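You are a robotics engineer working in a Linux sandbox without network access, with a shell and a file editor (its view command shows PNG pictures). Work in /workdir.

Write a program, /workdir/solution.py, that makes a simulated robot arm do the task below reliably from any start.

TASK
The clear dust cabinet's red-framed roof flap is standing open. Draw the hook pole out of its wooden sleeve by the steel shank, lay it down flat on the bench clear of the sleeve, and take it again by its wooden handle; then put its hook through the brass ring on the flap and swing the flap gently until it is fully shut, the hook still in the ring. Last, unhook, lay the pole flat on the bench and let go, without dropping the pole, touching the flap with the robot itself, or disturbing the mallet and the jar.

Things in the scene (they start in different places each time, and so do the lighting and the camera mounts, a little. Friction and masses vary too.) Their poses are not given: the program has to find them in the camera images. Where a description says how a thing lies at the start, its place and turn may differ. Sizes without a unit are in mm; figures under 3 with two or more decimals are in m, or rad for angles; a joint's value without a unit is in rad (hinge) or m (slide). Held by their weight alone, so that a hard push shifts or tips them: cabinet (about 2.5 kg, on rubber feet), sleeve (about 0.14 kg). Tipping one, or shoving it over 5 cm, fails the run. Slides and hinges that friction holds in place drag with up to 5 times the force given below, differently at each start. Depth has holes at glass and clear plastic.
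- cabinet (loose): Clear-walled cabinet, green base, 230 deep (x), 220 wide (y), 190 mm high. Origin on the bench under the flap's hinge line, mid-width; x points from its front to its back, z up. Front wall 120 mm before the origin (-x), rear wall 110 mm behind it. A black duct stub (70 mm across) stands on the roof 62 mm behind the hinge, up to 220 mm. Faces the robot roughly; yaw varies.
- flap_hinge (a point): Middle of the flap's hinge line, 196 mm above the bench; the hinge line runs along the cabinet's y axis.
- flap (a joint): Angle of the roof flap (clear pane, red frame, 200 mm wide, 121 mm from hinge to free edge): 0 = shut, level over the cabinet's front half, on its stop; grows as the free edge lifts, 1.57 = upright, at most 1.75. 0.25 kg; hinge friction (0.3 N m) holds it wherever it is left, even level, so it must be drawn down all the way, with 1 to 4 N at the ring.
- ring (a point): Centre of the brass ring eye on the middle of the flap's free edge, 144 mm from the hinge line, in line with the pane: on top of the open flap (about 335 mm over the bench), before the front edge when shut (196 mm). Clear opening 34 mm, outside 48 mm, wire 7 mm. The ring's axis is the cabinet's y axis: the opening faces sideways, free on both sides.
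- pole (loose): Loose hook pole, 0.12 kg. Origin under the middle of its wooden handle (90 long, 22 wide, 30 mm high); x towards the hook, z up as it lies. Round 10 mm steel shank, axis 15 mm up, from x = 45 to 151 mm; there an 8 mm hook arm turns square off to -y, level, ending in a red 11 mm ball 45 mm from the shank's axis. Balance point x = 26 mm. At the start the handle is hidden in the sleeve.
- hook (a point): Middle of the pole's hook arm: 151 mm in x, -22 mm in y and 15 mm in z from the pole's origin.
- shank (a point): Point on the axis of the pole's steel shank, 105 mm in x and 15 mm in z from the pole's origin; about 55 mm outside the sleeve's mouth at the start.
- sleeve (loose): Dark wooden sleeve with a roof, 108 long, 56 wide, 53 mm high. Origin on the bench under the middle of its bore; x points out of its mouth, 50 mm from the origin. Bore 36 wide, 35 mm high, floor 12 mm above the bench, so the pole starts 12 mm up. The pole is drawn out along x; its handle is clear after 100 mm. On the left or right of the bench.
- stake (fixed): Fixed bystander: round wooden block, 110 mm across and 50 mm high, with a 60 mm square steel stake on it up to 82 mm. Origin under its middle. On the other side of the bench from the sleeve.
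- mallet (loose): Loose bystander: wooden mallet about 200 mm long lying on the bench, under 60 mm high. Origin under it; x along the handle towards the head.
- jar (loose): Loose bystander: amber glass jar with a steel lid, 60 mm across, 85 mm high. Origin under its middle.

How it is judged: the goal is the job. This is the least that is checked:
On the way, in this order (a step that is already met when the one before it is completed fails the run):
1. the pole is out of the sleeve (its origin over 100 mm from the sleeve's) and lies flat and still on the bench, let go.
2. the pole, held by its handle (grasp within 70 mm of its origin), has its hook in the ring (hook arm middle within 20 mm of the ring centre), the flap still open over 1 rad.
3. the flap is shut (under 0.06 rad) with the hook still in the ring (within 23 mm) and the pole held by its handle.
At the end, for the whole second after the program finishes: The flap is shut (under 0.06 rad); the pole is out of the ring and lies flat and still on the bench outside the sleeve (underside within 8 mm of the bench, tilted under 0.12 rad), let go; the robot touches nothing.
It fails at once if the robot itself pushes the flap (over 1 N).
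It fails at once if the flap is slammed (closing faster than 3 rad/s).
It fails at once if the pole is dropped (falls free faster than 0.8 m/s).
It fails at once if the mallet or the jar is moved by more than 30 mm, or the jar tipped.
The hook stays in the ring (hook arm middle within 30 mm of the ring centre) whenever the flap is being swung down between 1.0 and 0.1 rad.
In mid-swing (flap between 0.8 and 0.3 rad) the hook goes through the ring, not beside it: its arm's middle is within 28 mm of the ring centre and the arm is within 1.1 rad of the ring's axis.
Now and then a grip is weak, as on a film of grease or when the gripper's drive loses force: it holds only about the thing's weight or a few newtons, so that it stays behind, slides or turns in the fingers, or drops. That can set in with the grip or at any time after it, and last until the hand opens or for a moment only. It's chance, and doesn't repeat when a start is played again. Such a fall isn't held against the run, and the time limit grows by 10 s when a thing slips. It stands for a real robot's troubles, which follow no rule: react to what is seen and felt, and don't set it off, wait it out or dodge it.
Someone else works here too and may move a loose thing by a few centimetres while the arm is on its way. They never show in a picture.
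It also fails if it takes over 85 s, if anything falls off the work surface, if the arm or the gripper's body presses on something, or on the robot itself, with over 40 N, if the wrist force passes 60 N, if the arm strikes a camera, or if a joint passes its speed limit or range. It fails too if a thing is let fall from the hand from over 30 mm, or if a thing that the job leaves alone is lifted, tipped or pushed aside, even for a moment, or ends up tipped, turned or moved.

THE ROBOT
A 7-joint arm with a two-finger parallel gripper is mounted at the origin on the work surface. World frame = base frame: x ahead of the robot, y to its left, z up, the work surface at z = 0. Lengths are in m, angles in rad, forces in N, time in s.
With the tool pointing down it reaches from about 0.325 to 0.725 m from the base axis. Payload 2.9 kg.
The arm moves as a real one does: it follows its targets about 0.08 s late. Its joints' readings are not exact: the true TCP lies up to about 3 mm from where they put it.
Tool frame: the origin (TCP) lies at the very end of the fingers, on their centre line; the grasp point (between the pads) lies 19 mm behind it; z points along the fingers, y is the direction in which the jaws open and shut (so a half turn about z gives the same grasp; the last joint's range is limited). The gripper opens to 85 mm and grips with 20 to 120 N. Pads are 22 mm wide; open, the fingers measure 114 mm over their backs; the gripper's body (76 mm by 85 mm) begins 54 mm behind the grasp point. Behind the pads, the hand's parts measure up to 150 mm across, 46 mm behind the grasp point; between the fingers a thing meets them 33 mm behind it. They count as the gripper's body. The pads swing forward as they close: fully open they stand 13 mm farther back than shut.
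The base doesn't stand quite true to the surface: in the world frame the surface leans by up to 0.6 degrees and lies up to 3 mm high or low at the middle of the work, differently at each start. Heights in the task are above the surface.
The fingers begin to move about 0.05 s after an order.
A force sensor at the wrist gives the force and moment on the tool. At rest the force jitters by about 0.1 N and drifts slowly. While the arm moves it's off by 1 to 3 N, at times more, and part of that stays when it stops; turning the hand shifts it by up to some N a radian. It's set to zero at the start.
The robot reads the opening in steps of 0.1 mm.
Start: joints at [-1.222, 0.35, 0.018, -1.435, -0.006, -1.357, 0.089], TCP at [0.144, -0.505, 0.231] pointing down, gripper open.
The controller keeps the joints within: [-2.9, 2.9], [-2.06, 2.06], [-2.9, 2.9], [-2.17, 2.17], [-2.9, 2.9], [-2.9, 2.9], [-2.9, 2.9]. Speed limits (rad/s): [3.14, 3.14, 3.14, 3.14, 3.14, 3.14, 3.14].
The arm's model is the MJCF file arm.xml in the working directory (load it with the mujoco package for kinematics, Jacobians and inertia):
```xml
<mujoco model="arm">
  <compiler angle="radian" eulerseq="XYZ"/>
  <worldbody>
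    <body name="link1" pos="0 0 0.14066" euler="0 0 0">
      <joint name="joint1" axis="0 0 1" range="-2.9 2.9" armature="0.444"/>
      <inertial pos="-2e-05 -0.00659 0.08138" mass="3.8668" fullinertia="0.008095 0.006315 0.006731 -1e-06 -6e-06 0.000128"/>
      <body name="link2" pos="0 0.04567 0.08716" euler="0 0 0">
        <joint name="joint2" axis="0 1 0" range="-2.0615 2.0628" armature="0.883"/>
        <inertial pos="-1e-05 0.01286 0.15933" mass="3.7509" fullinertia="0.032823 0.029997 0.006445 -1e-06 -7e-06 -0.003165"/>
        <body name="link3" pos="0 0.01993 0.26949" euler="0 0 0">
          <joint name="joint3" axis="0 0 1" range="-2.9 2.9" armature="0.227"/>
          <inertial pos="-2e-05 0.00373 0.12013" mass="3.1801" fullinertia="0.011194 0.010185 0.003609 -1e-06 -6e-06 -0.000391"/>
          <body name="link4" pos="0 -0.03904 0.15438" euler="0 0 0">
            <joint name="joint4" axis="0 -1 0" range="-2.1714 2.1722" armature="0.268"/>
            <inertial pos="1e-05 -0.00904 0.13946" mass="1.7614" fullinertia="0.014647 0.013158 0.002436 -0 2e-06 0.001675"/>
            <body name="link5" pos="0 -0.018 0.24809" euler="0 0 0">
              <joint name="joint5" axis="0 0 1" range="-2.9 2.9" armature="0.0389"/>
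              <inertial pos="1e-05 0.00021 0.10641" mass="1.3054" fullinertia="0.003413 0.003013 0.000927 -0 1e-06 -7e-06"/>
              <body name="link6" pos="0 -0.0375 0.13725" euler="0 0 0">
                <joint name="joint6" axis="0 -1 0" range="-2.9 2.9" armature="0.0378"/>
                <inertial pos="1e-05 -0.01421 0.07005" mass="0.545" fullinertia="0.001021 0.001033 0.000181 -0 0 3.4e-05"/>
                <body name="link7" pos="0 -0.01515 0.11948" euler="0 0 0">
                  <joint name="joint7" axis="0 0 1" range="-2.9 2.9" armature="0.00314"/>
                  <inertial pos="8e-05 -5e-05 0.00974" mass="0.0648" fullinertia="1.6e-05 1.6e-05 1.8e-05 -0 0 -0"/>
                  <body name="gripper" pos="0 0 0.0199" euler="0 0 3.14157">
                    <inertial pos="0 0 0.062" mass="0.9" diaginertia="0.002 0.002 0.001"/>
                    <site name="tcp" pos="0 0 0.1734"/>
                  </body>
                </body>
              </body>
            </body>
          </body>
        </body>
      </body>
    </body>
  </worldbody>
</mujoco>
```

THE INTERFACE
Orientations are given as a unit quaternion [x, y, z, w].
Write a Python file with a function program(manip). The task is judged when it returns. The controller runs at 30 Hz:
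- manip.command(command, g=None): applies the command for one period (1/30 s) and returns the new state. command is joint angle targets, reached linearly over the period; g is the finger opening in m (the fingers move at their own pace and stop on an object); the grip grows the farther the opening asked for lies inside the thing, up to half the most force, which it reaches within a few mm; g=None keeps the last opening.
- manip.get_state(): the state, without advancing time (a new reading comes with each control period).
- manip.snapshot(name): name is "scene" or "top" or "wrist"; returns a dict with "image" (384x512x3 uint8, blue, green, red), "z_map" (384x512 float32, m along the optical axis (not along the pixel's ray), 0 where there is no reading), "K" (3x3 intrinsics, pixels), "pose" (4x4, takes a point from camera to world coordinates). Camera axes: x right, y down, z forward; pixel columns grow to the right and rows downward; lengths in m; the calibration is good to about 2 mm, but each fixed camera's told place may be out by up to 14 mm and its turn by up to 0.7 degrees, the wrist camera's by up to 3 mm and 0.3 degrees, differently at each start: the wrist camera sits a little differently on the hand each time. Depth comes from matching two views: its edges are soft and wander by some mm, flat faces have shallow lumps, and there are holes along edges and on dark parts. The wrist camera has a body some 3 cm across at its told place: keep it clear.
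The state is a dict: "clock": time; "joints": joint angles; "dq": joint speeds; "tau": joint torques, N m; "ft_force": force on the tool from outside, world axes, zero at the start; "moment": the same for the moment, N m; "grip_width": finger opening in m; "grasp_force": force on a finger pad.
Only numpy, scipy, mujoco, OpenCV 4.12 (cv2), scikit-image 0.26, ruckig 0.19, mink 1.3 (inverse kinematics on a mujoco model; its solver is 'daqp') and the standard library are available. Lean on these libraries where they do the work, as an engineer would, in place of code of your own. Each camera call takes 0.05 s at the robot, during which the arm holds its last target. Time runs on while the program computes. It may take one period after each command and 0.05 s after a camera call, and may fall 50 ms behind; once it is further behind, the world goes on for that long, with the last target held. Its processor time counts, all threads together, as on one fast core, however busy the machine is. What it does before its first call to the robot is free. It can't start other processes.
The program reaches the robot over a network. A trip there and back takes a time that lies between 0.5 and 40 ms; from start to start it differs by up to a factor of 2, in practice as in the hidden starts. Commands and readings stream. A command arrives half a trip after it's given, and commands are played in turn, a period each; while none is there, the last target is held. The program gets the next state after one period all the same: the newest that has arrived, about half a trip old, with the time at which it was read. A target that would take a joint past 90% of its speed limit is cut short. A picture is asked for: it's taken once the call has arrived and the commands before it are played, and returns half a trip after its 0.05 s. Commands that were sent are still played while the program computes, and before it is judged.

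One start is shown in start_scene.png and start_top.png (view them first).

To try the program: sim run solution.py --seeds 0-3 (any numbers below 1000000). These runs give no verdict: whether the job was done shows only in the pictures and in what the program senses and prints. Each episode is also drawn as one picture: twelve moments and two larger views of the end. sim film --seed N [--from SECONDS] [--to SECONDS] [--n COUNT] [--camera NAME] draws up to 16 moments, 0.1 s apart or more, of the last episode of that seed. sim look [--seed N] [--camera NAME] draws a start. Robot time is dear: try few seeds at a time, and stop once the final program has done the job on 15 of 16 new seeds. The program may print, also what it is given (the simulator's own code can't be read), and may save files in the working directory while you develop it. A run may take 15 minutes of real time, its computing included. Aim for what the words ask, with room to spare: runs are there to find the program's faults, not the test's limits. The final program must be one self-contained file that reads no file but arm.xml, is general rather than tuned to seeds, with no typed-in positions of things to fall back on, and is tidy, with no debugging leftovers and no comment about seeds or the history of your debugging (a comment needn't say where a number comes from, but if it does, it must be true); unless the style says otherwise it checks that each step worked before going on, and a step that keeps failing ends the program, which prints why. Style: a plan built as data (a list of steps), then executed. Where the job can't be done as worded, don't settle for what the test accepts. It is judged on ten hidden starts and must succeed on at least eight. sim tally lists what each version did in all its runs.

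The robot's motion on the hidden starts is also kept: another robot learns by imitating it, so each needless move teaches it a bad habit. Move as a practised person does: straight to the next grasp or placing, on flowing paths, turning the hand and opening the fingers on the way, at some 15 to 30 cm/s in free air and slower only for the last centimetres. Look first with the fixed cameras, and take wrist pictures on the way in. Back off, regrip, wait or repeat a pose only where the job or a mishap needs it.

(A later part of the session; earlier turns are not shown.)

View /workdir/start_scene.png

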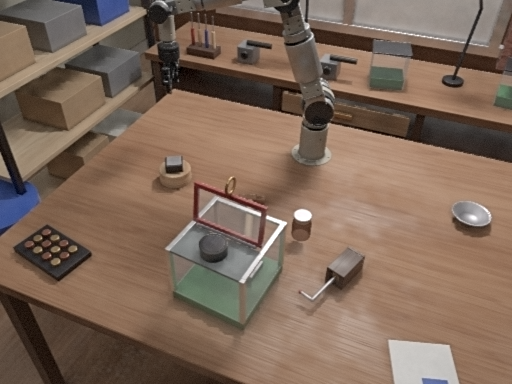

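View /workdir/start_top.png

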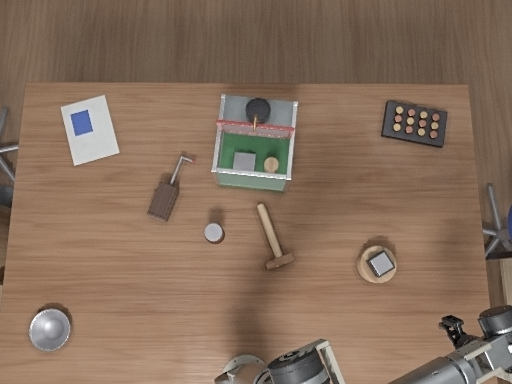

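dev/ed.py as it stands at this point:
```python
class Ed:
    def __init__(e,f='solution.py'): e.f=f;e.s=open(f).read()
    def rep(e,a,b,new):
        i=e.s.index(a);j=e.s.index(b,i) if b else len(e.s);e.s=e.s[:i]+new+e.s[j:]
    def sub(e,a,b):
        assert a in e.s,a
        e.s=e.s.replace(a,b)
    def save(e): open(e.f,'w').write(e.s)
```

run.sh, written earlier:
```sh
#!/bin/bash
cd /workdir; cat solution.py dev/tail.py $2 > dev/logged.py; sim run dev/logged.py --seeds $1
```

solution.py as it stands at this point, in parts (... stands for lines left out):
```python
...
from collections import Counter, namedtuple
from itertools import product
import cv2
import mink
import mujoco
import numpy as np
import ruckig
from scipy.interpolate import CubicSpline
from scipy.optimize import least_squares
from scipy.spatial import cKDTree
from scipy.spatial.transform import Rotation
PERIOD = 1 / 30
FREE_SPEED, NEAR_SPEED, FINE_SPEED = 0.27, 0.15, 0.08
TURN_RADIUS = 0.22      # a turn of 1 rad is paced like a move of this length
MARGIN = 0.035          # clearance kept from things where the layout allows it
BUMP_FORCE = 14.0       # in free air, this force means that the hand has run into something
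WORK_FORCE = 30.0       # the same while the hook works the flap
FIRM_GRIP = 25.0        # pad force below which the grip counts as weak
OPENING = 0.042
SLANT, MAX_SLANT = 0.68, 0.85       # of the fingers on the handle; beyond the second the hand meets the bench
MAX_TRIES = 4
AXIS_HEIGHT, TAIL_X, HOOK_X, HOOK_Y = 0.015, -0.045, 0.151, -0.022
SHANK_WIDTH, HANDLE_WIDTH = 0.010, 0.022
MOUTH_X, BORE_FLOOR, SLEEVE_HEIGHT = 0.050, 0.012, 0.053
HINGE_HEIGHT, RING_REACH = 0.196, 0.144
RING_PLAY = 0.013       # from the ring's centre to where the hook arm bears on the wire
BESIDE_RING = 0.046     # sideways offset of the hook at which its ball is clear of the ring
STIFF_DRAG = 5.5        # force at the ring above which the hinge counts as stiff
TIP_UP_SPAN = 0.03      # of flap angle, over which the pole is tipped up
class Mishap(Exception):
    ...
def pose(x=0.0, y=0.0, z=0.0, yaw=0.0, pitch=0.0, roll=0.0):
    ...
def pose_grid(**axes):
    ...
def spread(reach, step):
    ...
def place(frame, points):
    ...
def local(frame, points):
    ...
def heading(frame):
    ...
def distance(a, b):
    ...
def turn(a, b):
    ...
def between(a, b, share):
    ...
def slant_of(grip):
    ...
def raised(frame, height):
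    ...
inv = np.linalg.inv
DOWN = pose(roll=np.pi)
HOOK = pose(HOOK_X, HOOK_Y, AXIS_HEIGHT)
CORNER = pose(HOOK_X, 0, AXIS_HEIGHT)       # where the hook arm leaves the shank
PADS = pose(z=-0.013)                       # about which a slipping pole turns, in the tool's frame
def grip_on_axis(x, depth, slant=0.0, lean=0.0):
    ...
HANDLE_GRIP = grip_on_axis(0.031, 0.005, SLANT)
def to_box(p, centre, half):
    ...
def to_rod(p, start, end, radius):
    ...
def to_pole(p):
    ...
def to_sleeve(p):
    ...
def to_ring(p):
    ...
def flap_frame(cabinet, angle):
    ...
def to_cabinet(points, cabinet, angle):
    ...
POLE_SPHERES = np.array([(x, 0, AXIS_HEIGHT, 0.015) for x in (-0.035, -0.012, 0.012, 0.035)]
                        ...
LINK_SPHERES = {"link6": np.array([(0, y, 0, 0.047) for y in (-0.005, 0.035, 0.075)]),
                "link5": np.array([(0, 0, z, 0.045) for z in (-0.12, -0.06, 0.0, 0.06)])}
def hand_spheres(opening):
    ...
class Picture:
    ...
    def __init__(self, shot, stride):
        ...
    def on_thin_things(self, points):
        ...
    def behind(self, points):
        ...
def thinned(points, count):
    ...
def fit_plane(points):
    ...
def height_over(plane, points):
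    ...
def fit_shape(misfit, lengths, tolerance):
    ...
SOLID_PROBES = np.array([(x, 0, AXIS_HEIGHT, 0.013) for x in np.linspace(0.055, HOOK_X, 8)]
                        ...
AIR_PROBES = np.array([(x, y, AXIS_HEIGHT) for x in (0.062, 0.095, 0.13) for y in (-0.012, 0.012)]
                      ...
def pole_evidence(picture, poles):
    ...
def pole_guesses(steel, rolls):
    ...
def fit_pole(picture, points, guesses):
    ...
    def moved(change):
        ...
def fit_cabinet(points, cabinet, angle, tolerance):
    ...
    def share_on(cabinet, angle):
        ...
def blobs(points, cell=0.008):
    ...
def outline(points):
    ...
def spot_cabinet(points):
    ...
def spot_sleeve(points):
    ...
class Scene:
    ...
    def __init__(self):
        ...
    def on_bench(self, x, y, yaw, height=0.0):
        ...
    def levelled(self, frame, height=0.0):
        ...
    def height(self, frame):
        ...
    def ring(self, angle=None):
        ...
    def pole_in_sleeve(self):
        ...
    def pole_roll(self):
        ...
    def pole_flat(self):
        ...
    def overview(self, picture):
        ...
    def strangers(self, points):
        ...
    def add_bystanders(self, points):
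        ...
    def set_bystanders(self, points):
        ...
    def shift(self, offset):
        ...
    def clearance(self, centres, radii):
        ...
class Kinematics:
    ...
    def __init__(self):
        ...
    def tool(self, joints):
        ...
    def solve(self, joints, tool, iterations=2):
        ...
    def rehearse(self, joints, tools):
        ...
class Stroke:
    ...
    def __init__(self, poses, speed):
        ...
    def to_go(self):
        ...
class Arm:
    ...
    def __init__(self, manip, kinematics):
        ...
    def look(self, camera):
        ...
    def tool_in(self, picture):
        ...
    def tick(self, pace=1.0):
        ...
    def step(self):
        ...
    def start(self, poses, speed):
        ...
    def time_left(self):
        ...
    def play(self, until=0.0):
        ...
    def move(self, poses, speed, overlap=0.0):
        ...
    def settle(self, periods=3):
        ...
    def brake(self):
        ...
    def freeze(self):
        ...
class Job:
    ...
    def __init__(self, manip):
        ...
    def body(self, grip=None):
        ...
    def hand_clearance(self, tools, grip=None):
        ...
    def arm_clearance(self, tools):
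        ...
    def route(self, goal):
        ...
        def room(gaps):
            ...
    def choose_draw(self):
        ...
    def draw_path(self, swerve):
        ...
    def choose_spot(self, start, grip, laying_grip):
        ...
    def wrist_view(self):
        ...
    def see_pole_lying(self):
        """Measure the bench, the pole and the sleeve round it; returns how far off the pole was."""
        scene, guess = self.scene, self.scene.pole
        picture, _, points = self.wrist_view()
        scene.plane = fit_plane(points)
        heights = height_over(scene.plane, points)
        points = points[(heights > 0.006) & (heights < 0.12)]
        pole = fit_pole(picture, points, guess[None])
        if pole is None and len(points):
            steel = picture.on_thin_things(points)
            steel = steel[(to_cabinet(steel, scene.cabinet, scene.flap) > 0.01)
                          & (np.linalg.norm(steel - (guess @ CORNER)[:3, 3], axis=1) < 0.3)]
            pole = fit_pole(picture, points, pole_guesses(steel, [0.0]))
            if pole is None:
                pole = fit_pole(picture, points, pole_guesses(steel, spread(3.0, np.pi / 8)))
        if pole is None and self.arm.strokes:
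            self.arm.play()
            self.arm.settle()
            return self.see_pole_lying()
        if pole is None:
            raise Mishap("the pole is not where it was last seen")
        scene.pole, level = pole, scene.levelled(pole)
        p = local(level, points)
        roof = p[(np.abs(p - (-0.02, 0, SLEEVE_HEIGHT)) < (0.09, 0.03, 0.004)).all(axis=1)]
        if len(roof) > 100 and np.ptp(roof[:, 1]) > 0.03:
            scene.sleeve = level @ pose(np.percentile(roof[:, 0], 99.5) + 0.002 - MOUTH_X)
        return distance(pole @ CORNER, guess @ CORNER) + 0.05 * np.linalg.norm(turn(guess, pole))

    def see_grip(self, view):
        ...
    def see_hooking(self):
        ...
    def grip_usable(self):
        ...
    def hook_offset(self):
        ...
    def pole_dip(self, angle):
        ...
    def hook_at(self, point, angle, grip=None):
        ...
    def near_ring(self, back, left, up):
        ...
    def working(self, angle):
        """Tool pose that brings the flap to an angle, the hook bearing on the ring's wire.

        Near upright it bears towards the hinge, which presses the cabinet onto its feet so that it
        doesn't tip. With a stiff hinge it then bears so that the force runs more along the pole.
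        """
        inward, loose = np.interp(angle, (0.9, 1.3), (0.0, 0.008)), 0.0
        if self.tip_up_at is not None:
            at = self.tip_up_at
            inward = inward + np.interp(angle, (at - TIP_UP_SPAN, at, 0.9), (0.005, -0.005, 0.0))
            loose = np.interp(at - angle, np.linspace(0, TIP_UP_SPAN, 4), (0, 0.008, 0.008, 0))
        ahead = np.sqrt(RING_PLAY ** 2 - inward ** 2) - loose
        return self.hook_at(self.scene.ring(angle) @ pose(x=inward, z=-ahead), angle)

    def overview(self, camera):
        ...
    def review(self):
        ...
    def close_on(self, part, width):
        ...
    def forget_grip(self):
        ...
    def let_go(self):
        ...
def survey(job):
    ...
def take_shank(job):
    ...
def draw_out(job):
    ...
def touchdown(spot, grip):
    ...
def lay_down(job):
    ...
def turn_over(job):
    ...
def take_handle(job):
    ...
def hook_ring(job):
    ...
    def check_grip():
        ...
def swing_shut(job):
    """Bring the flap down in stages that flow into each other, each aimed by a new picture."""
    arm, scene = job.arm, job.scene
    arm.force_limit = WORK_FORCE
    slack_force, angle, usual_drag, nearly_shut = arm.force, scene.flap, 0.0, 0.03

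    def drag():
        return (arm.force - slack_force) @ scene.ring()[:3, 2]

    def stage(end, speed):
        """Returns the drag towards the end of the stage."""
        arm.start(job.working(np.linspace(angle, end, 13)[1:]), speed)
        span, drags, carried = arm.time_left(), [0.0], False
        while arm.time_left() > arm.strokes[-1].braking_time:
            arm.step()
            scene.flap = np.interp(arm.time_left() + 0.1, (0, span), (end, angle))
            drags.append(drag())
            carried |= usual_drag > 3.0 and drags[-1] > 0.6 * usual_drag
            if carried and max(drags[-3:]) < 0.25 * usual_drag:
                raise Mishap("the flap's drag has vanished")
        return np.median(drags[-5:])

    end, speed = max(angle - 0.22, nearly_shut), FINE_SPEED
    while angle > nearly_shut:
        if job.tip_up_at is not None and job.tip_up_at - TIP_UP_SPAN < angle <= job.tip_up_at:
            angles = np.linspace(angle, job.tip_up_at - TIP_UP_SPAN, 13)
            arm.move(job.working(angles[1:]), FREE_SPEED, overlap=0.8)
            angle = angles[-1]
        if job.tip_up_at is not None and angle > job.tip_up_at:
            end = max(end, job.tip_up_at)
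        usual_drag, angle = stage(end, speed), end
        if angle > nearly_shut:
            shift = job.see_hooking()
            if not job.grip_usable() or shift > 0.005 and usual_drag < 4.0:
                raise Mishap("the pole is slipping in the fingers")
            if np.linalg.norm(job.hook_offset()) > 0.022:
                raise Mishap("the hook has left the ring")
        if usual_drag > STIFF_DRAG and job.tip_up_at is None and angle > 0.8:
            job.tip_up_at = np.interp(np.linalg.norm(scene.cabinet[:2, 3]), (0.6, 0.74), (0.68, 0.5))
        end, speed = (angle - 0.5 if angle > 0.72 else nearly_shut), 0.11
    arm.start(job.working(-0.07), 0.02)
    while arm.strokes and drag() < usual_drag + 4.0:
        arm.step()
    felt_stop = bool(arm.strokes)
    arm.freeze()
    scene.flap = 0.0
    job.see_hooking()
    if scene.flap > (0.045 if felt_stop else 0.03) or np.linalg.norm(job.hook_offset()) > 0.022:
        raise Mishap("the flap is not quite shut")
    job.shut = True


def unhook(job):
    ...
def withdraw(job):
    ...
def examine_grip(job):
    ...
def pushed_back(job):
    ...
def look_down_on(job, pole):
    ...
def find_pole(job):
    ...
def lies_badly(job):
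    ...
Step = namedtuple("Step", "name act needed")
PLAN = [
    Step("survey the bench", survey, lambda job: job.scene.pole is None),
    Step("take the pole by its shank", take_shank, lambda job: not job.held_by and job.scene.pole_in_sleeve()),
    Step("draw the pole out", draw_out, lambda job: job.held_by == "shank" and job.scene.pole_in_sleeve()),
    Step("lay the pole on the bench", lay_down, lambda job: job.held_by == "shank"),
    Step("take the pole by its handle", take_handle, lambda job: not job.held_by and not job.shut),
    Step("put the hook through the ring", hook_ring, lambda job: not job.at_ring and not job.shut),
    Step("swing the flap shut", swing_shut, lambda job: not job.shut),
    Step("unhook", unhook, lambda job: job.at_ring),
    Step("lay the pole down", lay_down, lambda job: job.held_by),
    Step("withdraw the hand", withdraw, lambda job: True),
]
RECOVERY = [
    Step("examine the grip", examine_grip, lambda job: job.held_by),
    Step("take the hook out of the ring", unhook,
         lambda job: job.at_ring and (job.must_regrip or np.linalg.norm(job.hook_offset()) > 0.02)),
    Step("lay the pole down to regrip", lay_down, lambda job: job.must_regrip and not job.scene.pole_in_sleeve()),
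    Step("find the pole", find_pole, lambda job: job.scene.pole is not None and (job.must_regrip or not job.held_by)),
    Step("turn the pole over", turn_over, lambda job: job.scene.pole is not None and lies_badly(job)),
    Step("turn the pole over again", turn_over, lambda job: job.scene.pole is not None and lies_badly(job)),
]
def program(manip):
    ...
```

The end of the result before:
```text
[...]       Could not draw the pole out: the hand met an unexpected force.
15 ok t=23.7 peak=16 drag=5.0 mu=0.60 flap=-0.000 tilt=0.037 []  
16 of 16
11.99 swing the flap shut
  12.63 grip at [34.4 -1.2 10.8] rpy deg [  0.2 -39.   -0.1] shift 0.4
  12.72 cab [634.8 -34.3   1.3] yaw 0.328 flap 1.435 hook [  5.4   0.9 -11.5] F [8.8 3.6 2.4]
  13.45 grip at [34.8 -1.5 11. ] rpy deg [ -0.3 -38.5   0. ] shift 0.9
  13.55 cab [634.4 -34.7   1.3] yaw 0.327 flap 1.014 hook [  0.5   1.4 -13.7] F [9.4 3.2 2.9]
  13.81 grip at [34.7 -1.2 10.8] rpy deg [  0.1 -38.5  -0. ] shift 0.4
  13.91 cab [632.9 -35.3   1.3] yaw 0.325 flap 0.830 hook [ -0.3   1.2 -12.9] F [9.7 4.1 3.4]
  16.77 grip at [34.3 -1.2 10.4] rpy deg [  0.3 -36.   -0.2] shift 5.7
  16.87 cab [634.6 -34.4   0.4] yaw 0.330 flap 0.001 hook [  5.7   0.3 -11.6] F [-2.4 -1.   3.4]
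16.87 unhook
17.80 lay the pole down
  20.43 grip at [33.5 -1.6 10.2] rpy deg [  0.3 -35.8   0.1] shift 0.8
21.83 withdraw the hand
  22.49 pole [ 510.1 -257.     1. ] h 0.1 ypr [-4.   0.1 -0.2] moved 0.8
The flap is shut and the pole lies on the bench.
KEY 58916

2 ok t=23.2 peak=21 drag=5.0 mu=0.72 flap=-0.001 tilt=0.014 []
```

```bash
cd /workdir; python - <<'E'
import sys;sys.path.insert(0,'dev')
from ed import Ed
e=Ed()
e.sub("np.interp(angle, (0.9, 1.3), (0.0, 0.008))","np.interp(angle, (0.7, 1.15), (0.0, 0.008))")
e.sub("(at - TIP_UP_SPAN, at, 0.9), (0.005, -0.005, 0.0))","(at - TIP_UP_SPAN, at, 0.8), (0.005, -0.004, 0.0))")
e.rep("    end, speed = max(angle - 0.22","        if angle > nearly_shut:\n","""    while angle > nearly_shut:
        last = nearly_shut
        if job.tip_up_at is not None and angle > job.tip_up_at:
            last = job.tip_up_at
        elif job.tip_up_at is not None and angle > job.tip_up_at - TIP_UP_SPAN:
            angles = np.linspace(angle, job.tip_up_at - TIP_UP_SPAN, 13)
            arm.move(job.working(angles[1:]), FREE_SPEED, overlap=0.8)
            angle = angles[-1]
        if usual_drag is None:
            end, speed = max(angle - 0.22, last), FINE_SPEED
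        else:
            end, speed = np.linspace(angle, last, max(round((angle - last) / 0.5), 1) + 1)[1], 0.11
        usual_drag, angle = stage(end, speed), end
""")
e.sub("        end, speed = (angle - 0.5 if angle > 0.72 else nearly_shut), 0.11\n","")
e.sub("arm.force, scene.flap, 0.0, 0.03","arm.force, max(scene.flap, 0.04), None, 0.03")
e.sub("carried |= usual_drag > 3.0 and","carried |= (usual_drag or 0) > 3.0 and")
e.save()
E
python dev/mock.py drag5 4 | head -14;python dev/mock.py drag5 14 | head -14
```

```text
0.00 survey the bench
0.00 take the pole by its shank
  0.00 lean -0.00 swerve 0.00
  3.89 pole [449.8 282.2  21.8] h 20.6 ypr [15.2  3.8 -2.4] moved 14.4
  4.55 pole [450.3 282.8  26.1] h 24.9 ypr [14.7  5.  -0.7] moved 3.5
5.67 draw the pole out
Could not draw the pole out: the hand met an unexpected force.
6.10 examine the grip
  6.10 grip at [82.7 -1.3 12. ] rpy deg [-0.1  0.9  0. ] shift 4.3
6.10 find the pole
  7.91 pole [455.9 286.8  13.3] h 12.0 ypr [14.3  0.   0.2] moved 2.4
7.91 take the pole by its shank
  7.91 lean -0.00 swerve 0.00
  8.81 pole [455.9 287.   13. ] h 11.7 ypr [14.3 -0.1  0.4] moved 0.4
0.00 survey the bench
0.00 take the pole by its shank
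  0.00 lean -0.00 swerve 0.00
  2.35 pole [ 453.5 -320.5   26.2] h 23.7 ypr [12.   4.1  1.2] moved 23.6
  3.01 pole [ 453.9 -321.    26.9] h 24.3 ypr [12.7  4.9 -0. ] moved 3.3
4.20 draw the pole out
Could not draw the pole out: the hand met an unexpected force.
4.70 examine the grip
  4.70 grip at [82.3  0.3 12.1] rpy deg [-0.2  0.4 -0.3] shift 4.7
4.70 find the pole
  6.81 pole [ 465.3 -322.    14.6] h 12.1 ypr [13.3  0.2 -0.1] moved 3.8
6.81 take the pole by its shank
  6.81 lean -0.00 swerve 0.00
  8.24 pole [ 465.4 -321.1   14.6] h 12.0 ypr [12.4  0.2 -0.2] moved 2.4
```

```bash
cd /workdir; python - <<'E'
import sys;sys.path.insert(0,'dev')
from ed import Ed
e=Ed()
e.rep("        scene, guess = self.scene, self.scene.pole","        if pole is None and len(points):","""        scene = self.scene
        picture, _, points = self.wrist_view()
        height, scene.plane = scene.height(scene.pole), fit_plane(points)
        guess = raised(scene.pole, height - scene.height(scene.pole))
        heights = height_over(scene.plane, points)
        at_roof_height = np.abs(heights - SLEEVE_HEIGHT) < 0.007
        roof, points = points[at_roof_height], points[(heights > 0.006) & (heights < 0.12) & ~at_roof_height]
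        pole = fit_pole(picture, points, guess[None])
""")
e.sub("""        p = local(level, points)
        roof = p[(np.abs(p - (-0.02, 0, SLEEVE_HEIGHT)) < (0.09, 0.03, 0.004)).all(axis=1)]
""","""        roof = local(level, roof)
        roof = roof[(np.abs(roof - (-0.02, 0, SLEEVE_HEIGHT)) < (0.09, 0.03, 0.004)).all(axis=1)]
""")
e.save()
E
python dev/mock.py drag5 0-15; python dev/mock.py shove 0-23
```

```bash
cd /workdir; python dev/mock.py slip1 0-23
```

```bash
cd /workdir; python dev/mock.py slip2 0-47
```

```text
0 ok t=22.9 peak=20 drag=5.0 mu=0.78 flap=-0.001 tilt=0.007 []  
1 ok t=23.4 peak=19 drag=5.0 mu=0.69 flap=-0.001 tilt=0.007 []  
2 ok t=23.0 peak=20 drag=5.0 mu=0.72 flap=-0.001 tilt=0.008 []  
3 ok t=24.0 peak=21 drag=5.0 mu=0.61 flap=-0.001 tilt=0.008 []  
4 ok t=23.5 peak=16 drag=5.0 mu=0.80 flap=-0.001 tilt=0.000 []  
5 ok t=22.6 peak=19 drag=5.0 mu=0.83 flap=-0.001 tilt=0.024 []  
6 ok t=22.9 peak=22 drag=5.0 mu=0.54 flap=-0.001 tilt=0.005 []  
7 ok t=24.2 peak=20 drag=5.0 mu=0.59 flap=-0.001 tilt=0.011 []  
8 ok t=24.2 peak=22 drag=5.0 mu=0.80 flap=-0.001 tilt=0.001 []  
9 ok t=23.4 peak=19 drag=5.0 mu=0.79 flap=-0.001 tilt=0.028 []  
10 ok t=24.1 peak=17 drag=5.0 mu=0.74 flap=-0.001 tilt=0.026 []  
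11 ok t=22.8 peak=21 drag=5.0 mu=0.70 flap=-0.001 tilt=0.004 []  
12 ok t=22.6 peak=20 drag=5.0 mu=0.80 flap=-0.001 tilt=0.012 []  
13 ok t=24.4 peak=21 drag=5.0 mu=0.64 flap=-0.001 tilt=0.007 []  
14 ok t=23.5 peak=22 drag=5.0 mu=0.65 flap=-0.001 tilt=0.008 []  
15 ok t=23.0 peak=21 drag=5.0 mu=0.60 flap=-0.001 tilt=0.022 []  
16 of 16
0 ok t=23.8 peak=15 drag=3.9 mu=0.78 flap=-0.001 tilt=0.000 ['shoved']  ('sleeve', 0.2780126945808204, array([-0. , -0. ,  0.1]), 0)
      Could not put the hook through the ring: the ring is farther to the left than expected.
1 ok t=22.7 peak=11 drag=2.2 mu=0.69 flap=-0.001 tilt=0.000 ['shoved']  ('cab', 0.2148624110767291, array([-0. ,  0. , -0.1]), 1)
      Could not put the hook through the ring: the ring is farther to the left than expected.
2 ok t=23.3 peak=14 drag=2.7 mu=0.72 flap=-0.001 tilt=0.000 ['shoved']  ('pole', 1, array([-0.,  0.,  0.]), 1)
3 ok t=23.8 peak=19 drag=4.1 mu=0.61 flap=-0.001 tilt=0.000 ['shoved']  ('sleeve', 0.21350118498241963, array([-0.,  0.,  0.]), 0)
4 ok t=25.1 peak=19 drag=4.9 mu=0.80 flap=-0.001 tilt=0.003 ['shoved']  ('cab', 0.19931423483636906, array([-0. ,  0. , -0.1]), 1)
      Could not put the hook through the ring: the cabinet has been moved.
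5 ok t=22.8 peak=18 drag=4.6 mu=0.83 flap=-0.001 tilt=0.000 ['shoved']  ('pole', 1, array([0. , 0. , 0.1]), 1)
6 ok t=23.2 peak=22 drag=4.5 mu=0.54 flap=-0.001 tilt=0.000 ['shoved']  ('sleeve', 0.1948652245901601, array([ 0.,  0., -0.]), 0)
7 ok t=23.8 peak=16 drag=3.0 mu=0.59 flap=-0.001 tilt=0.000 ['shoved']  ('cab', 0.31465553270672175, array([-0. ,  0. , -0.1]), 1)
      Could not put the hook through the ring: the ring is farther to the left than expected.
8 ok t=23.2 peak=11 drag=2.0 mu=0.80 flap=-0.001 tilt=0.000 ['body-sleeve', 'shoved']  ('pole', 1, array([-0.,  0., -0.]), 1)
9 ok t=23.1 peak=13 drag=3.2 mu=0.79 flap=-0.001 tilt=0.000 ['shoved']  ('sleeve', 0.3334659327350446, array([ 0. , -0. ,  0.1]), 0)
10 ok t=24.1 peak=16 drag=4.3 mu=0.74 flap=-0.001 tilt=0.000 ['shoved']  ('cab', 0.27327144032831996, array([0. , 0. , 0.1]), 1)
11 ok t=21.6 peak=10 drag=1.8 mu=0.70 flap=-0.000 tilt=0.000 ['shoved']  ('pole', 1, array([ 0. ,  0. , -0.1]), 1)
12 ok t=23.2 peak=17 drag=4.5 mu=0.80 flap=-0.001 tilt=0.027 ['shoved']  ('sleeve', 0.2837322973814056, array([ 0. ,  0. , -0.1]), 0)
13 ok t=24.5 peak=19 drag=4.3 mu=0.64 flap=-0.001 tilt=0.000 ['shoved']  ('cab', 0.22449734236960553, array([-0. , -0. , -0.1]), 1)
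14 ok t=23.7 peak=15 drag=2.6 mu=0.65 flap=-0.001 tilt=0.000 ['shoved']  ('pole', 1, array([ 0. , -0. , -0.1]), 1)
15 ok t=23.9 peak=13 drag=2.7 mu=0.60 flap=-0.001 tilt=0.000 ['shoved']  ('sleeve', 0.3289913335625502, array([-0., -0.,  0.]), 0)
16 ok t=23.1 peak=14 drag=2.7 mu=0.77 flap=-0.001 tilt=0.000 ['shoved']  ('cab', 0.1946429583642023, array([-0., -0., -0.]), 1)
17 ok t=24.4 peak=22 drag=4.3 mu=0.63 flap=-0.001 tilt=0.000 ['body-sleeve', 'shoved']  ('pole', 1, array([-0. ,  0. ,  0.1]), 1)
      Could not swing the flap shut: the flap's drag has vanished.
18 ok t=22.2 peak=14 drag=3.2 mu=0.74 flap=-0.001 tilt=0.000 ['shoved']  ('sleeve', 0.2388510540312916, array([-0. , -0. , -0.1]), 0)
19 ok t=23.8 peak=15 drag=3.9 mu=0.62 flap=-0.001 tilt=0.000 ['shoved']  ('cab', 0.20498422976480896, array([-0. ,  0. , -0.1]), 1)
20 ok t=22.1 peak=8 drag=1.2 mu=0.56 flap=-0.000 tilt=0.000 ['shoved']  ('pole', 1, array([-0. ,  0. ,  0.1]), 1)
21 ok t=22.5 peak=17 drag=4.4 mu=0.67 flap=-0.001 tilt=0.000 ['shoved']  ('sleeve', 0.2118950661816688, array([-0. ,  0. , -0.1]), 0)
22 ok t=22.5 peak=12 drag=1.1 mu=0.74 flap=-0.000 tilt=0.000 ['shoved']  ('cab', 0.32471307233405555, array([-0. ,  0. , -0.1]), 1)
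23 ok t=23.6 peak=15 drag=2.2 mu=0.80 flap=-0.001 tilt=0.000 ['shoved']  ('pole', 1, array([-0.,  0., -0.]), 1)
24 of 24
```

```text
0 ok t=28.0 peak=17 drag=3.9 mu=0.78 flap=-0.001 tilt=0.000 [] [1, 'drive', 3.0, 0.0, 99.0] 
      Could not take the pole by its shank: the grip on the shank is weak.
1 ok t=26.2 peak=12 drag=2.2 mu=0.69 flap=-0.001 tilt=0.000 [] [1, 'drive', 0.9, 0.5, 99.0] 
      Could not draw the pole out: the grip went weak.
2 ok t=22.9 peak=13 drag=2.7 mu=0.72 flap=-0.001 tilt=0.000 [] [1, 'drive', 0.9, 1.8, 99.0] 
3 FAIL end stage 0 flat False pole [0.6 0.3 0. ] t=9.5 peak=33 drag=4.1 mu=0.61 flap=1.312 tilt=0.000 [] [1, 'drive', 1.3, 1.2, 99.0] 
      Could not lay the pole on the bench: the grip went weak.
      Could not lay the pole down to regrip: the hand met an unexpected force.
      Could not examine the grip: the pole is not seen in the hand.
      Could not examine the grip: the pole is not seen in the hand.
      Could not examine the grip: the pole is not seen in the hand.
4 ok t=24.1 peak=22 drag=4.9 mu=0.80 flap=-0.001 tilt=0.000 [] [1, 'drive', 1.1, 0.0, 0.4] 
5 ok t=32.4 peak=19 drag=4.6 mu=0.83 flap=-0.001 tilt=0.000 [] [1, 'grease', 1.0, 0.0, 99.0] 
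      Could not lay the pole on the bench: the pole slipped out of the fingers.
      Could not swing the flap shut: the flap is not quite shut.
      Could not swing the flap shut: the flap is not quite shut.
6 ok t=27.5 peak=20 drag=4.5 mu=0.54 flap=-0.001 tilt=0.000 [] [1, 'drive', 1.3, 0.9, 99.0] 
      Could not draw the pole out: the grip went weak.
7 ok t=30.3 peak=15 drag=3.0 mu=0.59 flap=-0.001 tilt=0.000 [] [1, 'drive', 1.2, 0.4, 99.0] 
      Could not draw the pole out: the grip went weak.
8 ok t=23.1 peak=9 drag=2.0 mu=0.80 flap=-0.001 tilt=0.000 [] [1, 'drive', 1.5, 0.0, 0.4] 
9 ok t=23.0 peak=17 drag=3.2 mu=0.79 flap=-0.001 tilt=0.000 [] [1, 'grease', 3.8, 0.0, 0.4] 
10 ok t=24.3 peak=16 drag=4.3 mu=0.74 flap=-0.001 tilt=0.000 [] [1, 'drive', 1.2, 0.0, 0.4] 
11 ok t=21.7 peak=10 drag=1.8 mu=0.70 flap=-0.000 tilt=0.000 [] [1, 'drive', 1.5, 0.0, 0.4] 
12 ok t=22.9 peak=20 drag=4.5 mu=0.80 flap=-0.001 tilt=0.000 [] [1, 'drive', 1.0, 0.0, 0.4] 
13 ok t=24.5 peak=19 drag=4.3 mu=0.64 flap=-0.001 tilt=0.000 [] [1, 'grease', 2.3, 1.2, 99.0] 
14 ok t=23.3 peak=15 drag=2.6 mu=0.65 flap=-0.001 tilt=0.000 [] [1, 'grease', 2.2, 0.4, 99.0] 
15 ok t=23.8 peak=13 drag=2.7 mu=0.60 flap=-0.001 tilt=0.000 [] [1, 'drive', 3.7, 0.0, 0.4] 
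16 ok t=23.2 peak=14 drag=2.7 mu=0.77 flap=-0.001 tilt=0.000 [] [1, 'drive', 1.9, 1.9, 99.0] 
17 ok t=26.7 peak=20 drag=4.3 mu=0.63 flap=-0.001 tilt=0.000 [] [1, 'drive', 1.5, 1.1, 99.0] 
      Could not lay the pole on the bench: the grip went weak.
18 ok t=22.9 peak=13 drag=3.2 mu=0.74 flap=-0.001 tilt=0.000 [] [1, 'drive', 2.5, 0.0, 0.4] 
19 ok t=23.8 peak=17 drag=3.9 mu=0.62 flap=-0.001 tilt=0.000 [] [1, 'grease', 1.1, 1.3, 99.0] 
20 ok t=21.6 peak=9 drag=1.2 mu=0.56 flap=-0.000 tilt=0.000 [] [1, 'drive', 1.2, 0.0, 0.4] 
21 ok t=22.4 peak=18 drag=4.4 mu=0.67 flap=-0.001 tilt=0.000 [] [1, 'grease', 1.3, 0.0, 99.0] 
22 ok t=22.5 peak=10 drag=1.1 mu=0.74 flap=-0.000 tilt=0.000 [] [1, 'grease', 1.4, 0.2, 99.0] 
23 ok t=22.9 peak=12 drag=2.2 mu=0.80 flap=-0.001 tilt=0.000 [] [1, 'grease', 0.9, 0.1, 0.4] 
23 of 24
```

```text
0 ok t=27.5 peak=17 drag=3.9 mu=0.78 flap=-0.001 tilt=0.000 [] [2, 'drive', 3.0, 0.0, 99.0] 
      Could not take the pole by its handle: the grip on the handle is weak.
1 FAIL end stage 1 flat False pole [0.5 0.2 0. ] t=13.8 peak=8 drag=2.2 mu=0.69 flap=1.472 tilt=0.000 [] [2, 'drive', 0.9, 2.8, 99.0] 
      Could not put the hook through the ring: the grip went weak.
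      Could not examine the grip: the pole is not seen in the hand.
      Could not examine the grip: the pole is not seen in the hand.
      Could not examine the grip: the pole is not seen in the hand.
      Giving up after 4 tries to examine the grip: the pole is not seen in the hand.
2 FAIL end stage 3 flat False pole [0.6 0.3 0. ] t=42.0 peak=13 drag=2.7 mu=0.72 flap=-0.001 tilt=0.000 [] [2, 'drive', 0.9, 9.7, 99.0] 
      Could not lay the pole down: the pole slipped out of the fingers.
      Could not find the pole: the pole is not where it was last seen.
      Could not find the pole: the pole is not where it was last seen.
      Could not turn the pole over again: the pole is not where it was last seen.
      Could not withdraw the hand: the pole does not lie flat and clear of the sleeve.
3 FAIL robot pushed flap t=24.6 peak=34 drag=4.1 mu=0.61 flap=0.472 tilt=0.000 ['body-cab', 'body-flap'] [2, 'drive', 1.3, 6.6, 99.0] 
      Could not swing the flap shut: the grip went weak.
      Could not take the hook out of the ring: the pole slipped out of the fingers.
      Could not turn the pole over: the hand met an unexpected force.
4 ok t=24.0 peak=21 drag=4.9 mu=0.80 flap=-0.001 tilt=0.000 [] [2, 'drive', 1.1, 0.0, 0.4] 
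5 ok t=26.9 peak=19 drag=4.6 mu=0.83 flap=-0.001 tilt=0.000 [] [2, 'grease', 1.0, 0.0, 99.0] 
      Could not put the hook through the ring: the pole slipped out of the fingers.
6 FAIL end stage 2 flat False pole [0.6 0.1 0.2] t=15.0 peak=5 drag=4.5 mu=0.54 flap=1.351 tilt=0.000 [] [2, 'drive', 1.3, 5.2, 99.0] 
      Could not swing the flap shut: the grip went weak.
      Could not examine the grip: the pole is not seen in the hand.
      Could not examine the grip: the pole is not seen in the hand.
      Could not examine the grip: the pole is not seen in the hand.
      Giving up after 4 tries to examine the grip: the pole is not seen in the hand.
7 FAIL end stage 1 flat False pole [0.5 0.1 0. ] t=31.6 peak=50 drag=3.0 mu=0.59 flap=1.510 tilt=0.003 ['body-cab'] [2, 'drive', 1.2, 2.2, 99.0] 
      Could not put the hook through the ring: the grip went weak.
      Could not lay the pole down to regrip: the pole slipped out of the fingers.
      Could not turn the pole over: the hand met an unexpected force.
      Could not turn the pole over: the hand met an unexpected force.
      Could not turn the pole over: the hand met an unexpected force.
8 ok t=23.1 peak=11 drag=2.0 mu=0.80 flap=-0.000 tilt=0.000 [] [2, 'drive', 1.5, 0.0, 0.4] 
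9 ok t=23.1 peak=17 drag=3.2 mu=0.79 flap=-0.001 tilt=0.000 [] [2, 'grease', 3.8, 0.0, 0.4] 
10 ok t=24.4 peak=18 drag=4.3 mu=0.74 flap=-0.001 tilt=0.000 [] [2, 'drive', 1.2, 0.0, 0.4] 
11 ok t=21.5 peak=10 drag=1.8 mu=0.70 flap=-0.000 tilt=0.000 [] [2, 'drive', 1.5, 0.0, 0.4] 
12 ok t=22.7 peak=19 drag=4.5 mu=0.80 flap=-0.001 tilt=0.000 [] [2, 'drive', 1.0, 0.0, 0.4] 
13 ok t=41.2 peak=16 drag=4.3 mu=0.64 flap=-0.001 tilt=0.000 [] [2, 'grease', 2.3, 6.7, 99.0] 
      Could not swing the flap shut: the flap's drag has vanished.
14 FAIL end stage 2 flat False pole [ 0.6 -0.   0.2] t=18.1 peak=4 drag=2.6 mu=0.65 flap=1.482 tilt=0.000 [] [2, 'grease', 2.2, 2.1, 99.0] 
      Could not swing the flap shut: the pole is slipping in the fingers.
      Could not examine the grip: the pole slipped out of the fingers.
      Could not find the pole: the pole is not where it was last seen.
      Could not find the pole: the pole is not where it was last seen.
      Could not find the pole: the pole is not where it was last seen.
15 ok t=23.3 peak=15 drag=2.7 mu=0.60 flap=-0.001 tilt=0.000 [] [2, 'drive', 3.7, 0.0, 0.4] 
16 ok t=23.2 peak=14 drag=2.7 mu=0.77 flap=-0.001 tilt=0.000 [] [2, 'drive', 1.9, 10.7, 99.0] 
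17 ok t=37.2 peak=19 drag=4.3 mu=0.63 flap=-0.001 tilt=0.000 [] [2, 'drive', 1.5, 5.8, 99.0] 
      Could not swing the flap shut: the grip went weak.
18 ok t=22.8 peak=14 drag=3.2 mu=0.74 flap=-0.001 tilt=0.000 [] [2, 'drive', 2.5, 0.0, 0.4] 
19 FAIL robot pushed flap t=21.3 peak=44 drag=3.9 mu=0.62 flap=0.165 tilt=0.000 ['body-cab', 'body-flap'] [2, 'grease', 1.1, 7.2, 99.0] 
      Could not swing the flap shut: the flap's drag has vanished.
      Could not examine the grip: the pole slipped out of the fingers.
      Could not find the pole: the pole is not where it was last seen.
20 ok t=21.6 peak=12 drag=1.2 mu=0.56 flap=-0.000 tilt=0.000 [] [2, 'drive', 1.2, 0.0, 0.4] 
21 ok t=32.1 peak=22 drag=4.4 mu=0.67 flap=-0.001 tilt=0.000 [] [2, 'grease', 1.3, 0.0, 99.0] 
      Could not put the hook through the ring: the pole has shifted in the fingers.
22 ok t=32.6 peak=12 drag=1.1 mu=0.74 flap=-0.000 tilt=0.000 [] [2, 'grease', 1.4, 1.1, 99.0] 
      Could not put the hook through the ring: the pole has shifted in the fingers.
23 ok t=27.8 peak=12 drag=2.2 mu=0.80 flap=-0.001 tilt=0.000 [] [2, 'grease', 0.9, 0.8, 0.4] 
      Could not put the hook through the ring: the pole slipped out of the fingers.
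24 ok t=33.3 peak=21 drag=4.2 mu=0.52 flap=-0.001 tilt=0.000 [] [2, 'grease', 1.1, 0.0, 0.4] 
      Could not put the hook through the ring: the pole has shifted in the fingers.
25 ok t=22.6 peak=19 drag=3.8 mu=0.58 flap=-0.001 tilt=0.000 [] [2, 'grease', 1.8, 9.0, 99.0] 
26 ok t=23.6 peak=9 drag=1.8 mu=0.82 flap=0.003 tilt=0.000 [] [2, 'drive', 2.5, 7.6, 99.0] 
      Could not swing the flap shut: the grip went weak.
      Could not take the hook out of the ring: the pole slipped out of the fingers.
      Could not take the pole by its handle: there is no clear way for the arm.
      Could not turn the pole over: there is no clear way for the arm.
      Could not take the pole by its handle: there is no clear way for the arm.
27 FAIL end stage 3 flat False pole [ 0.5  0.3 -0. ] t=36.6 peak=12 drag=2.2 mu=0.56 flap=-0.001 tilt=0.000 [] [2, 'grease', 3.9, 0.0, 99.0] 
      Could not swing the flap shut: the pole is slipping in the fingers.
28 ok t=60.6 peak=22 drag=4.9 mu=0.66 flap=-0.001 tilt=0.000 ['body-jar'] [2, 'grease', 1.0, 2.8, 99.0] 
      Could not put the hook through the ring: the pole slipped out of the fingers.
      Could not find the pole: the pole is not where it was last seen.
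      Could not take the pole by its handle: the pole does not lie flat and clear of the sleeve.
      Could not find the pole: the pole is not where it was last seen.
      Could not find the pole: the pole is not where it was last seen.
29 ok t=28.3 peak=18 drag=3.6 mu=0.50 flap=-0.001 tilt=0.000 [] [2, 'grease', 1.0, 0.0, 99.0] 
      Could not put the hook through the ring: the grip went weak.
30 ok t=24.1 peak=20 drag=4.7 mu=0.62 flap=-0.001 tilt=0.000 [] [2, 'drive', 2.6, 8.7, 0.4] 
31 FAIL end stage 1 flat False pole [ 0.5 -0.1  0. ] t=34.7 peak=36 drag=2.7 mu=0.56 flap=1.339 tilt=0.000 ['fast'] [2, 'drive', 1.1, 2.8, 99.0] 
      Could not put the hook through the ring: the grip went weak.
      Could not lay the pole down to regrip: the pole slipped out of the fingers.
      Could not find the pole: the pole is not where it was last seen.
      Could not take the pole by its shank: the pole is not where it was last seen.
      Could not take the pole by its shank: the pole is not where it was last seen.
32 ok t=22.7 peak=13 drag=3.0 mu=0.75 flap=-0.001 tilt=0.000 [] [2, 'grease', 2.0, 2.8, 0.4] 
33 ok t=25.8 peak=9 drag=1.1 mu=0.67 flap=-0.000 tilt=0.000 [] [2, 'grease', 1.1, 0.0, 99.0] 
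      Could not put the hook through the ring: the grip went weak.
34 FAIL end stage 2 flat False pole [ 0.7 -0.   0.1] t=17.9 peak=6 drag=4.4 mu=0.68 flap=1.521 tilt=0.000 [] [2, 'grease', 2.0, 0.0, 99.0] 
      Could not swing the flap shut: the pole is slipping in the fingers.
      Could not find the pole: the pole is not where it was last seen.
      Could not find the pole: the pole is not where it was last seen.
      Could not find the pole: the pole is not where it was last seen.
      Giving up after 4 tries to find the pole: the pole is not where it was last seen.
35 ok t=21.1 peak=10 drag=1.0 mu=0.76 flap=-0.000 tilt=0.000 [] [2, 'drive', 3.2, 8.0, 99.0] 
36 FAIL end stage 2 flat False pole [0.6 0.  0.2] t=17.9 peak=2 drag=2.0 mu=0.83 flap=1.361 tilt=0.000 [] [2, 'grease', 1.3, 3.5, 99.0] 
      Could not swing the flap shut: the pole slipped out of the fingers.
      Could not find the pole: the pole is not where it was last seen.
      Could not find the pole: the pole is not where it was last seen.
      Could not find the pole: the pole is not where it was last seen.
      Giving up after 4 tries to find the pole: the pole is not where it was last seen.
37 ok t=24.6 peak=15 drag=3.8 mu=0.77 flap=-0.001 tilt=0.000 [] [2, 'grease', 3.0, 0.0, 0.4] 
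      Could not put the hook through the ring: the cabinet has been moved.
38 ok t=23.3 peak=17 drag=3.8 mu=0.73 flap=-0.001 tilt=0.000 [] [2, 'drive', 3.4, 9.4, 0.4] 
39 ok t=30.8 peak=12 drag=1.9 mu=0.54 flap=-0.000 tilt=0.000 [] [2, 'grease', 2.6, 0.0, 99.0] 
      Could not put the hook through the ring: the pole has shifted in the fingers.
40 ok t=30.5 peak=10 drag=1.2 mu=0.70 flap=-0.000 tilt=0.000 [] [2, 'drive', 1.4, 1.9, 0.4] 
      Could not put the hook through the ring: the grip went weak.
41 FAIL force t=18.2 peak=85 drag=3.4 mu=0.82 flap=0.854 tilt=0.000 ['body-cab'] [2, 'drive', 1.0, 6.2, 0.4] 
      Could not swing the flap shut: the grip went weak.
      Could not take the hook out of the ring: the pole slipped out of the fingers.
42 ok t=24.5 peak=17 drag=3.8 mu=0.76 flap=-0.001 tilt=0.000 [] [2, 'drive', 1.4, 9.0, 99.0] 
      Could not lay the pole down: the pole is not seen in the hand.
43 ok t=36.0 peak=11 drag=1.4 mu=0.64 flap=-0.000 tilt=0.000 [] [2, 'drive', 3.8, 5.8, 99.0] 
      Could not swing the flap shut: the grip went weak.
44 ok t=23.7 peak=11 drag=2.1 mu=0.63 flap=-0.001 tilt=0.000 [] [2, 'grease', 3.3, 3.7, 0.4] 
45 ok t=23.2 peak=9 drag=1.6 mu=0.78 flap=-0.000 tilt=0.000 [] [2, 'drive', 1.1, 0.0, 0.4] 
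46 ok t=23.0 peak=17 drag=3.7 mu=0.83 flap=-0.001 tilt=0.000 [] [2, 'grease', 2.7, 8.7, 0.4] 
47 ok t=30.3 peak=16 drag=3.4 mu=0.72 flap=-0.001 tilt=0.000 [] [2, 'drive', 2.9, 0.9, 99.0] 
      Could not put the hook through the ring: the grip went weak.
36 of 48
```

```bash
cd /workdir; dev/run.sh 100-107 > /tmp/a.txt; grep -E "^seed .*ran|peaks|Could|Giving|KEY|The flap|Error|fail" /tmp/a.txt
```

```text
seed 100: ran (23.04 s, 0.05 s of it while the program computed)
  peaks (forces smoothed over 0.04 s; joint_speed as a share of its limit): {'wrist_N': 10.23, 'joint_speed': 0.67}
    The flap is shut and the pole lies on the bench.
    KEY 29068
seed 101: ran (24.37 s, 0.05 s of it while the program computed)
  peaks (forces smoothed over 0.04 s; joint_speed as a share of its limit): {'wrist_N': 11.04, 'joint_speed': 0.62}
    The flap is shut and the pole lies on the bench.
    KEY 27257
seed 102: ran (25.55 s, 0.12 s of it while the program computed)
  peaks (forces smoothed over 0.04 s; joint_speed as a share of its limit): {'wrist_N': 12.41, 'joint_speed': 0.6}; upsets: ['cabinet was moved 26 mm at 5.4 s']
    The flap is shut and the pole lies on the bench.
    KEY 38853
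seed 103: ran (22.18 s)
  peaks (forces smoothed over 0.04 s; joint_speed as a share of its limit): {'wrist_N': 9.08, 'joint_speed': 0.67}
    The flap is shut and the pole lies on the bench.
    KEY 74209
seed 104: ran (33.12 s, 0.07 s of it while the program computed)
  peaks (forces smoothed over 0.04 s; joint_speed as a share of its limit): {'wrist_N': 14.05, 'joint_speed': 0.67}
    Could not swing the flap shut: the flap is not quite shut.
    Could not swing the flap shut: the flap is not quite shut.
    The flap is shut and the pole lies on the bench.
    KEY 49620
seed 105: ran (25.16 s)
  peaks (forces smoothed over 0.04 s; joint_speed as a share of its limit): {'wrist_N': 14.24, 'joint_speed': 0.7}
    The flap is shut and the pole lies on the bench.
    KEY 61883
seed 106: ran (25.93 s, 0.06 s of it while the program computed)
  peaks (forces smoothed over 0.04 s; joint_speed as a share of its limit): {'wrist_N': 11.06, 'joint_speed': 0.68}
    The flap is shut and the pole lies on the bench.
    KEY 43824
seed 107: ran (24.59 s, 0.07 s of it while the program computed)
  peaks (forces smoothed over 0.04 s; joint_speed as a share of its limit): {'wrist_N': 15.91, 'joint_speed': 0.66}
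    The flap is shut and the pole lies on the bench.
    KEY 60809
```

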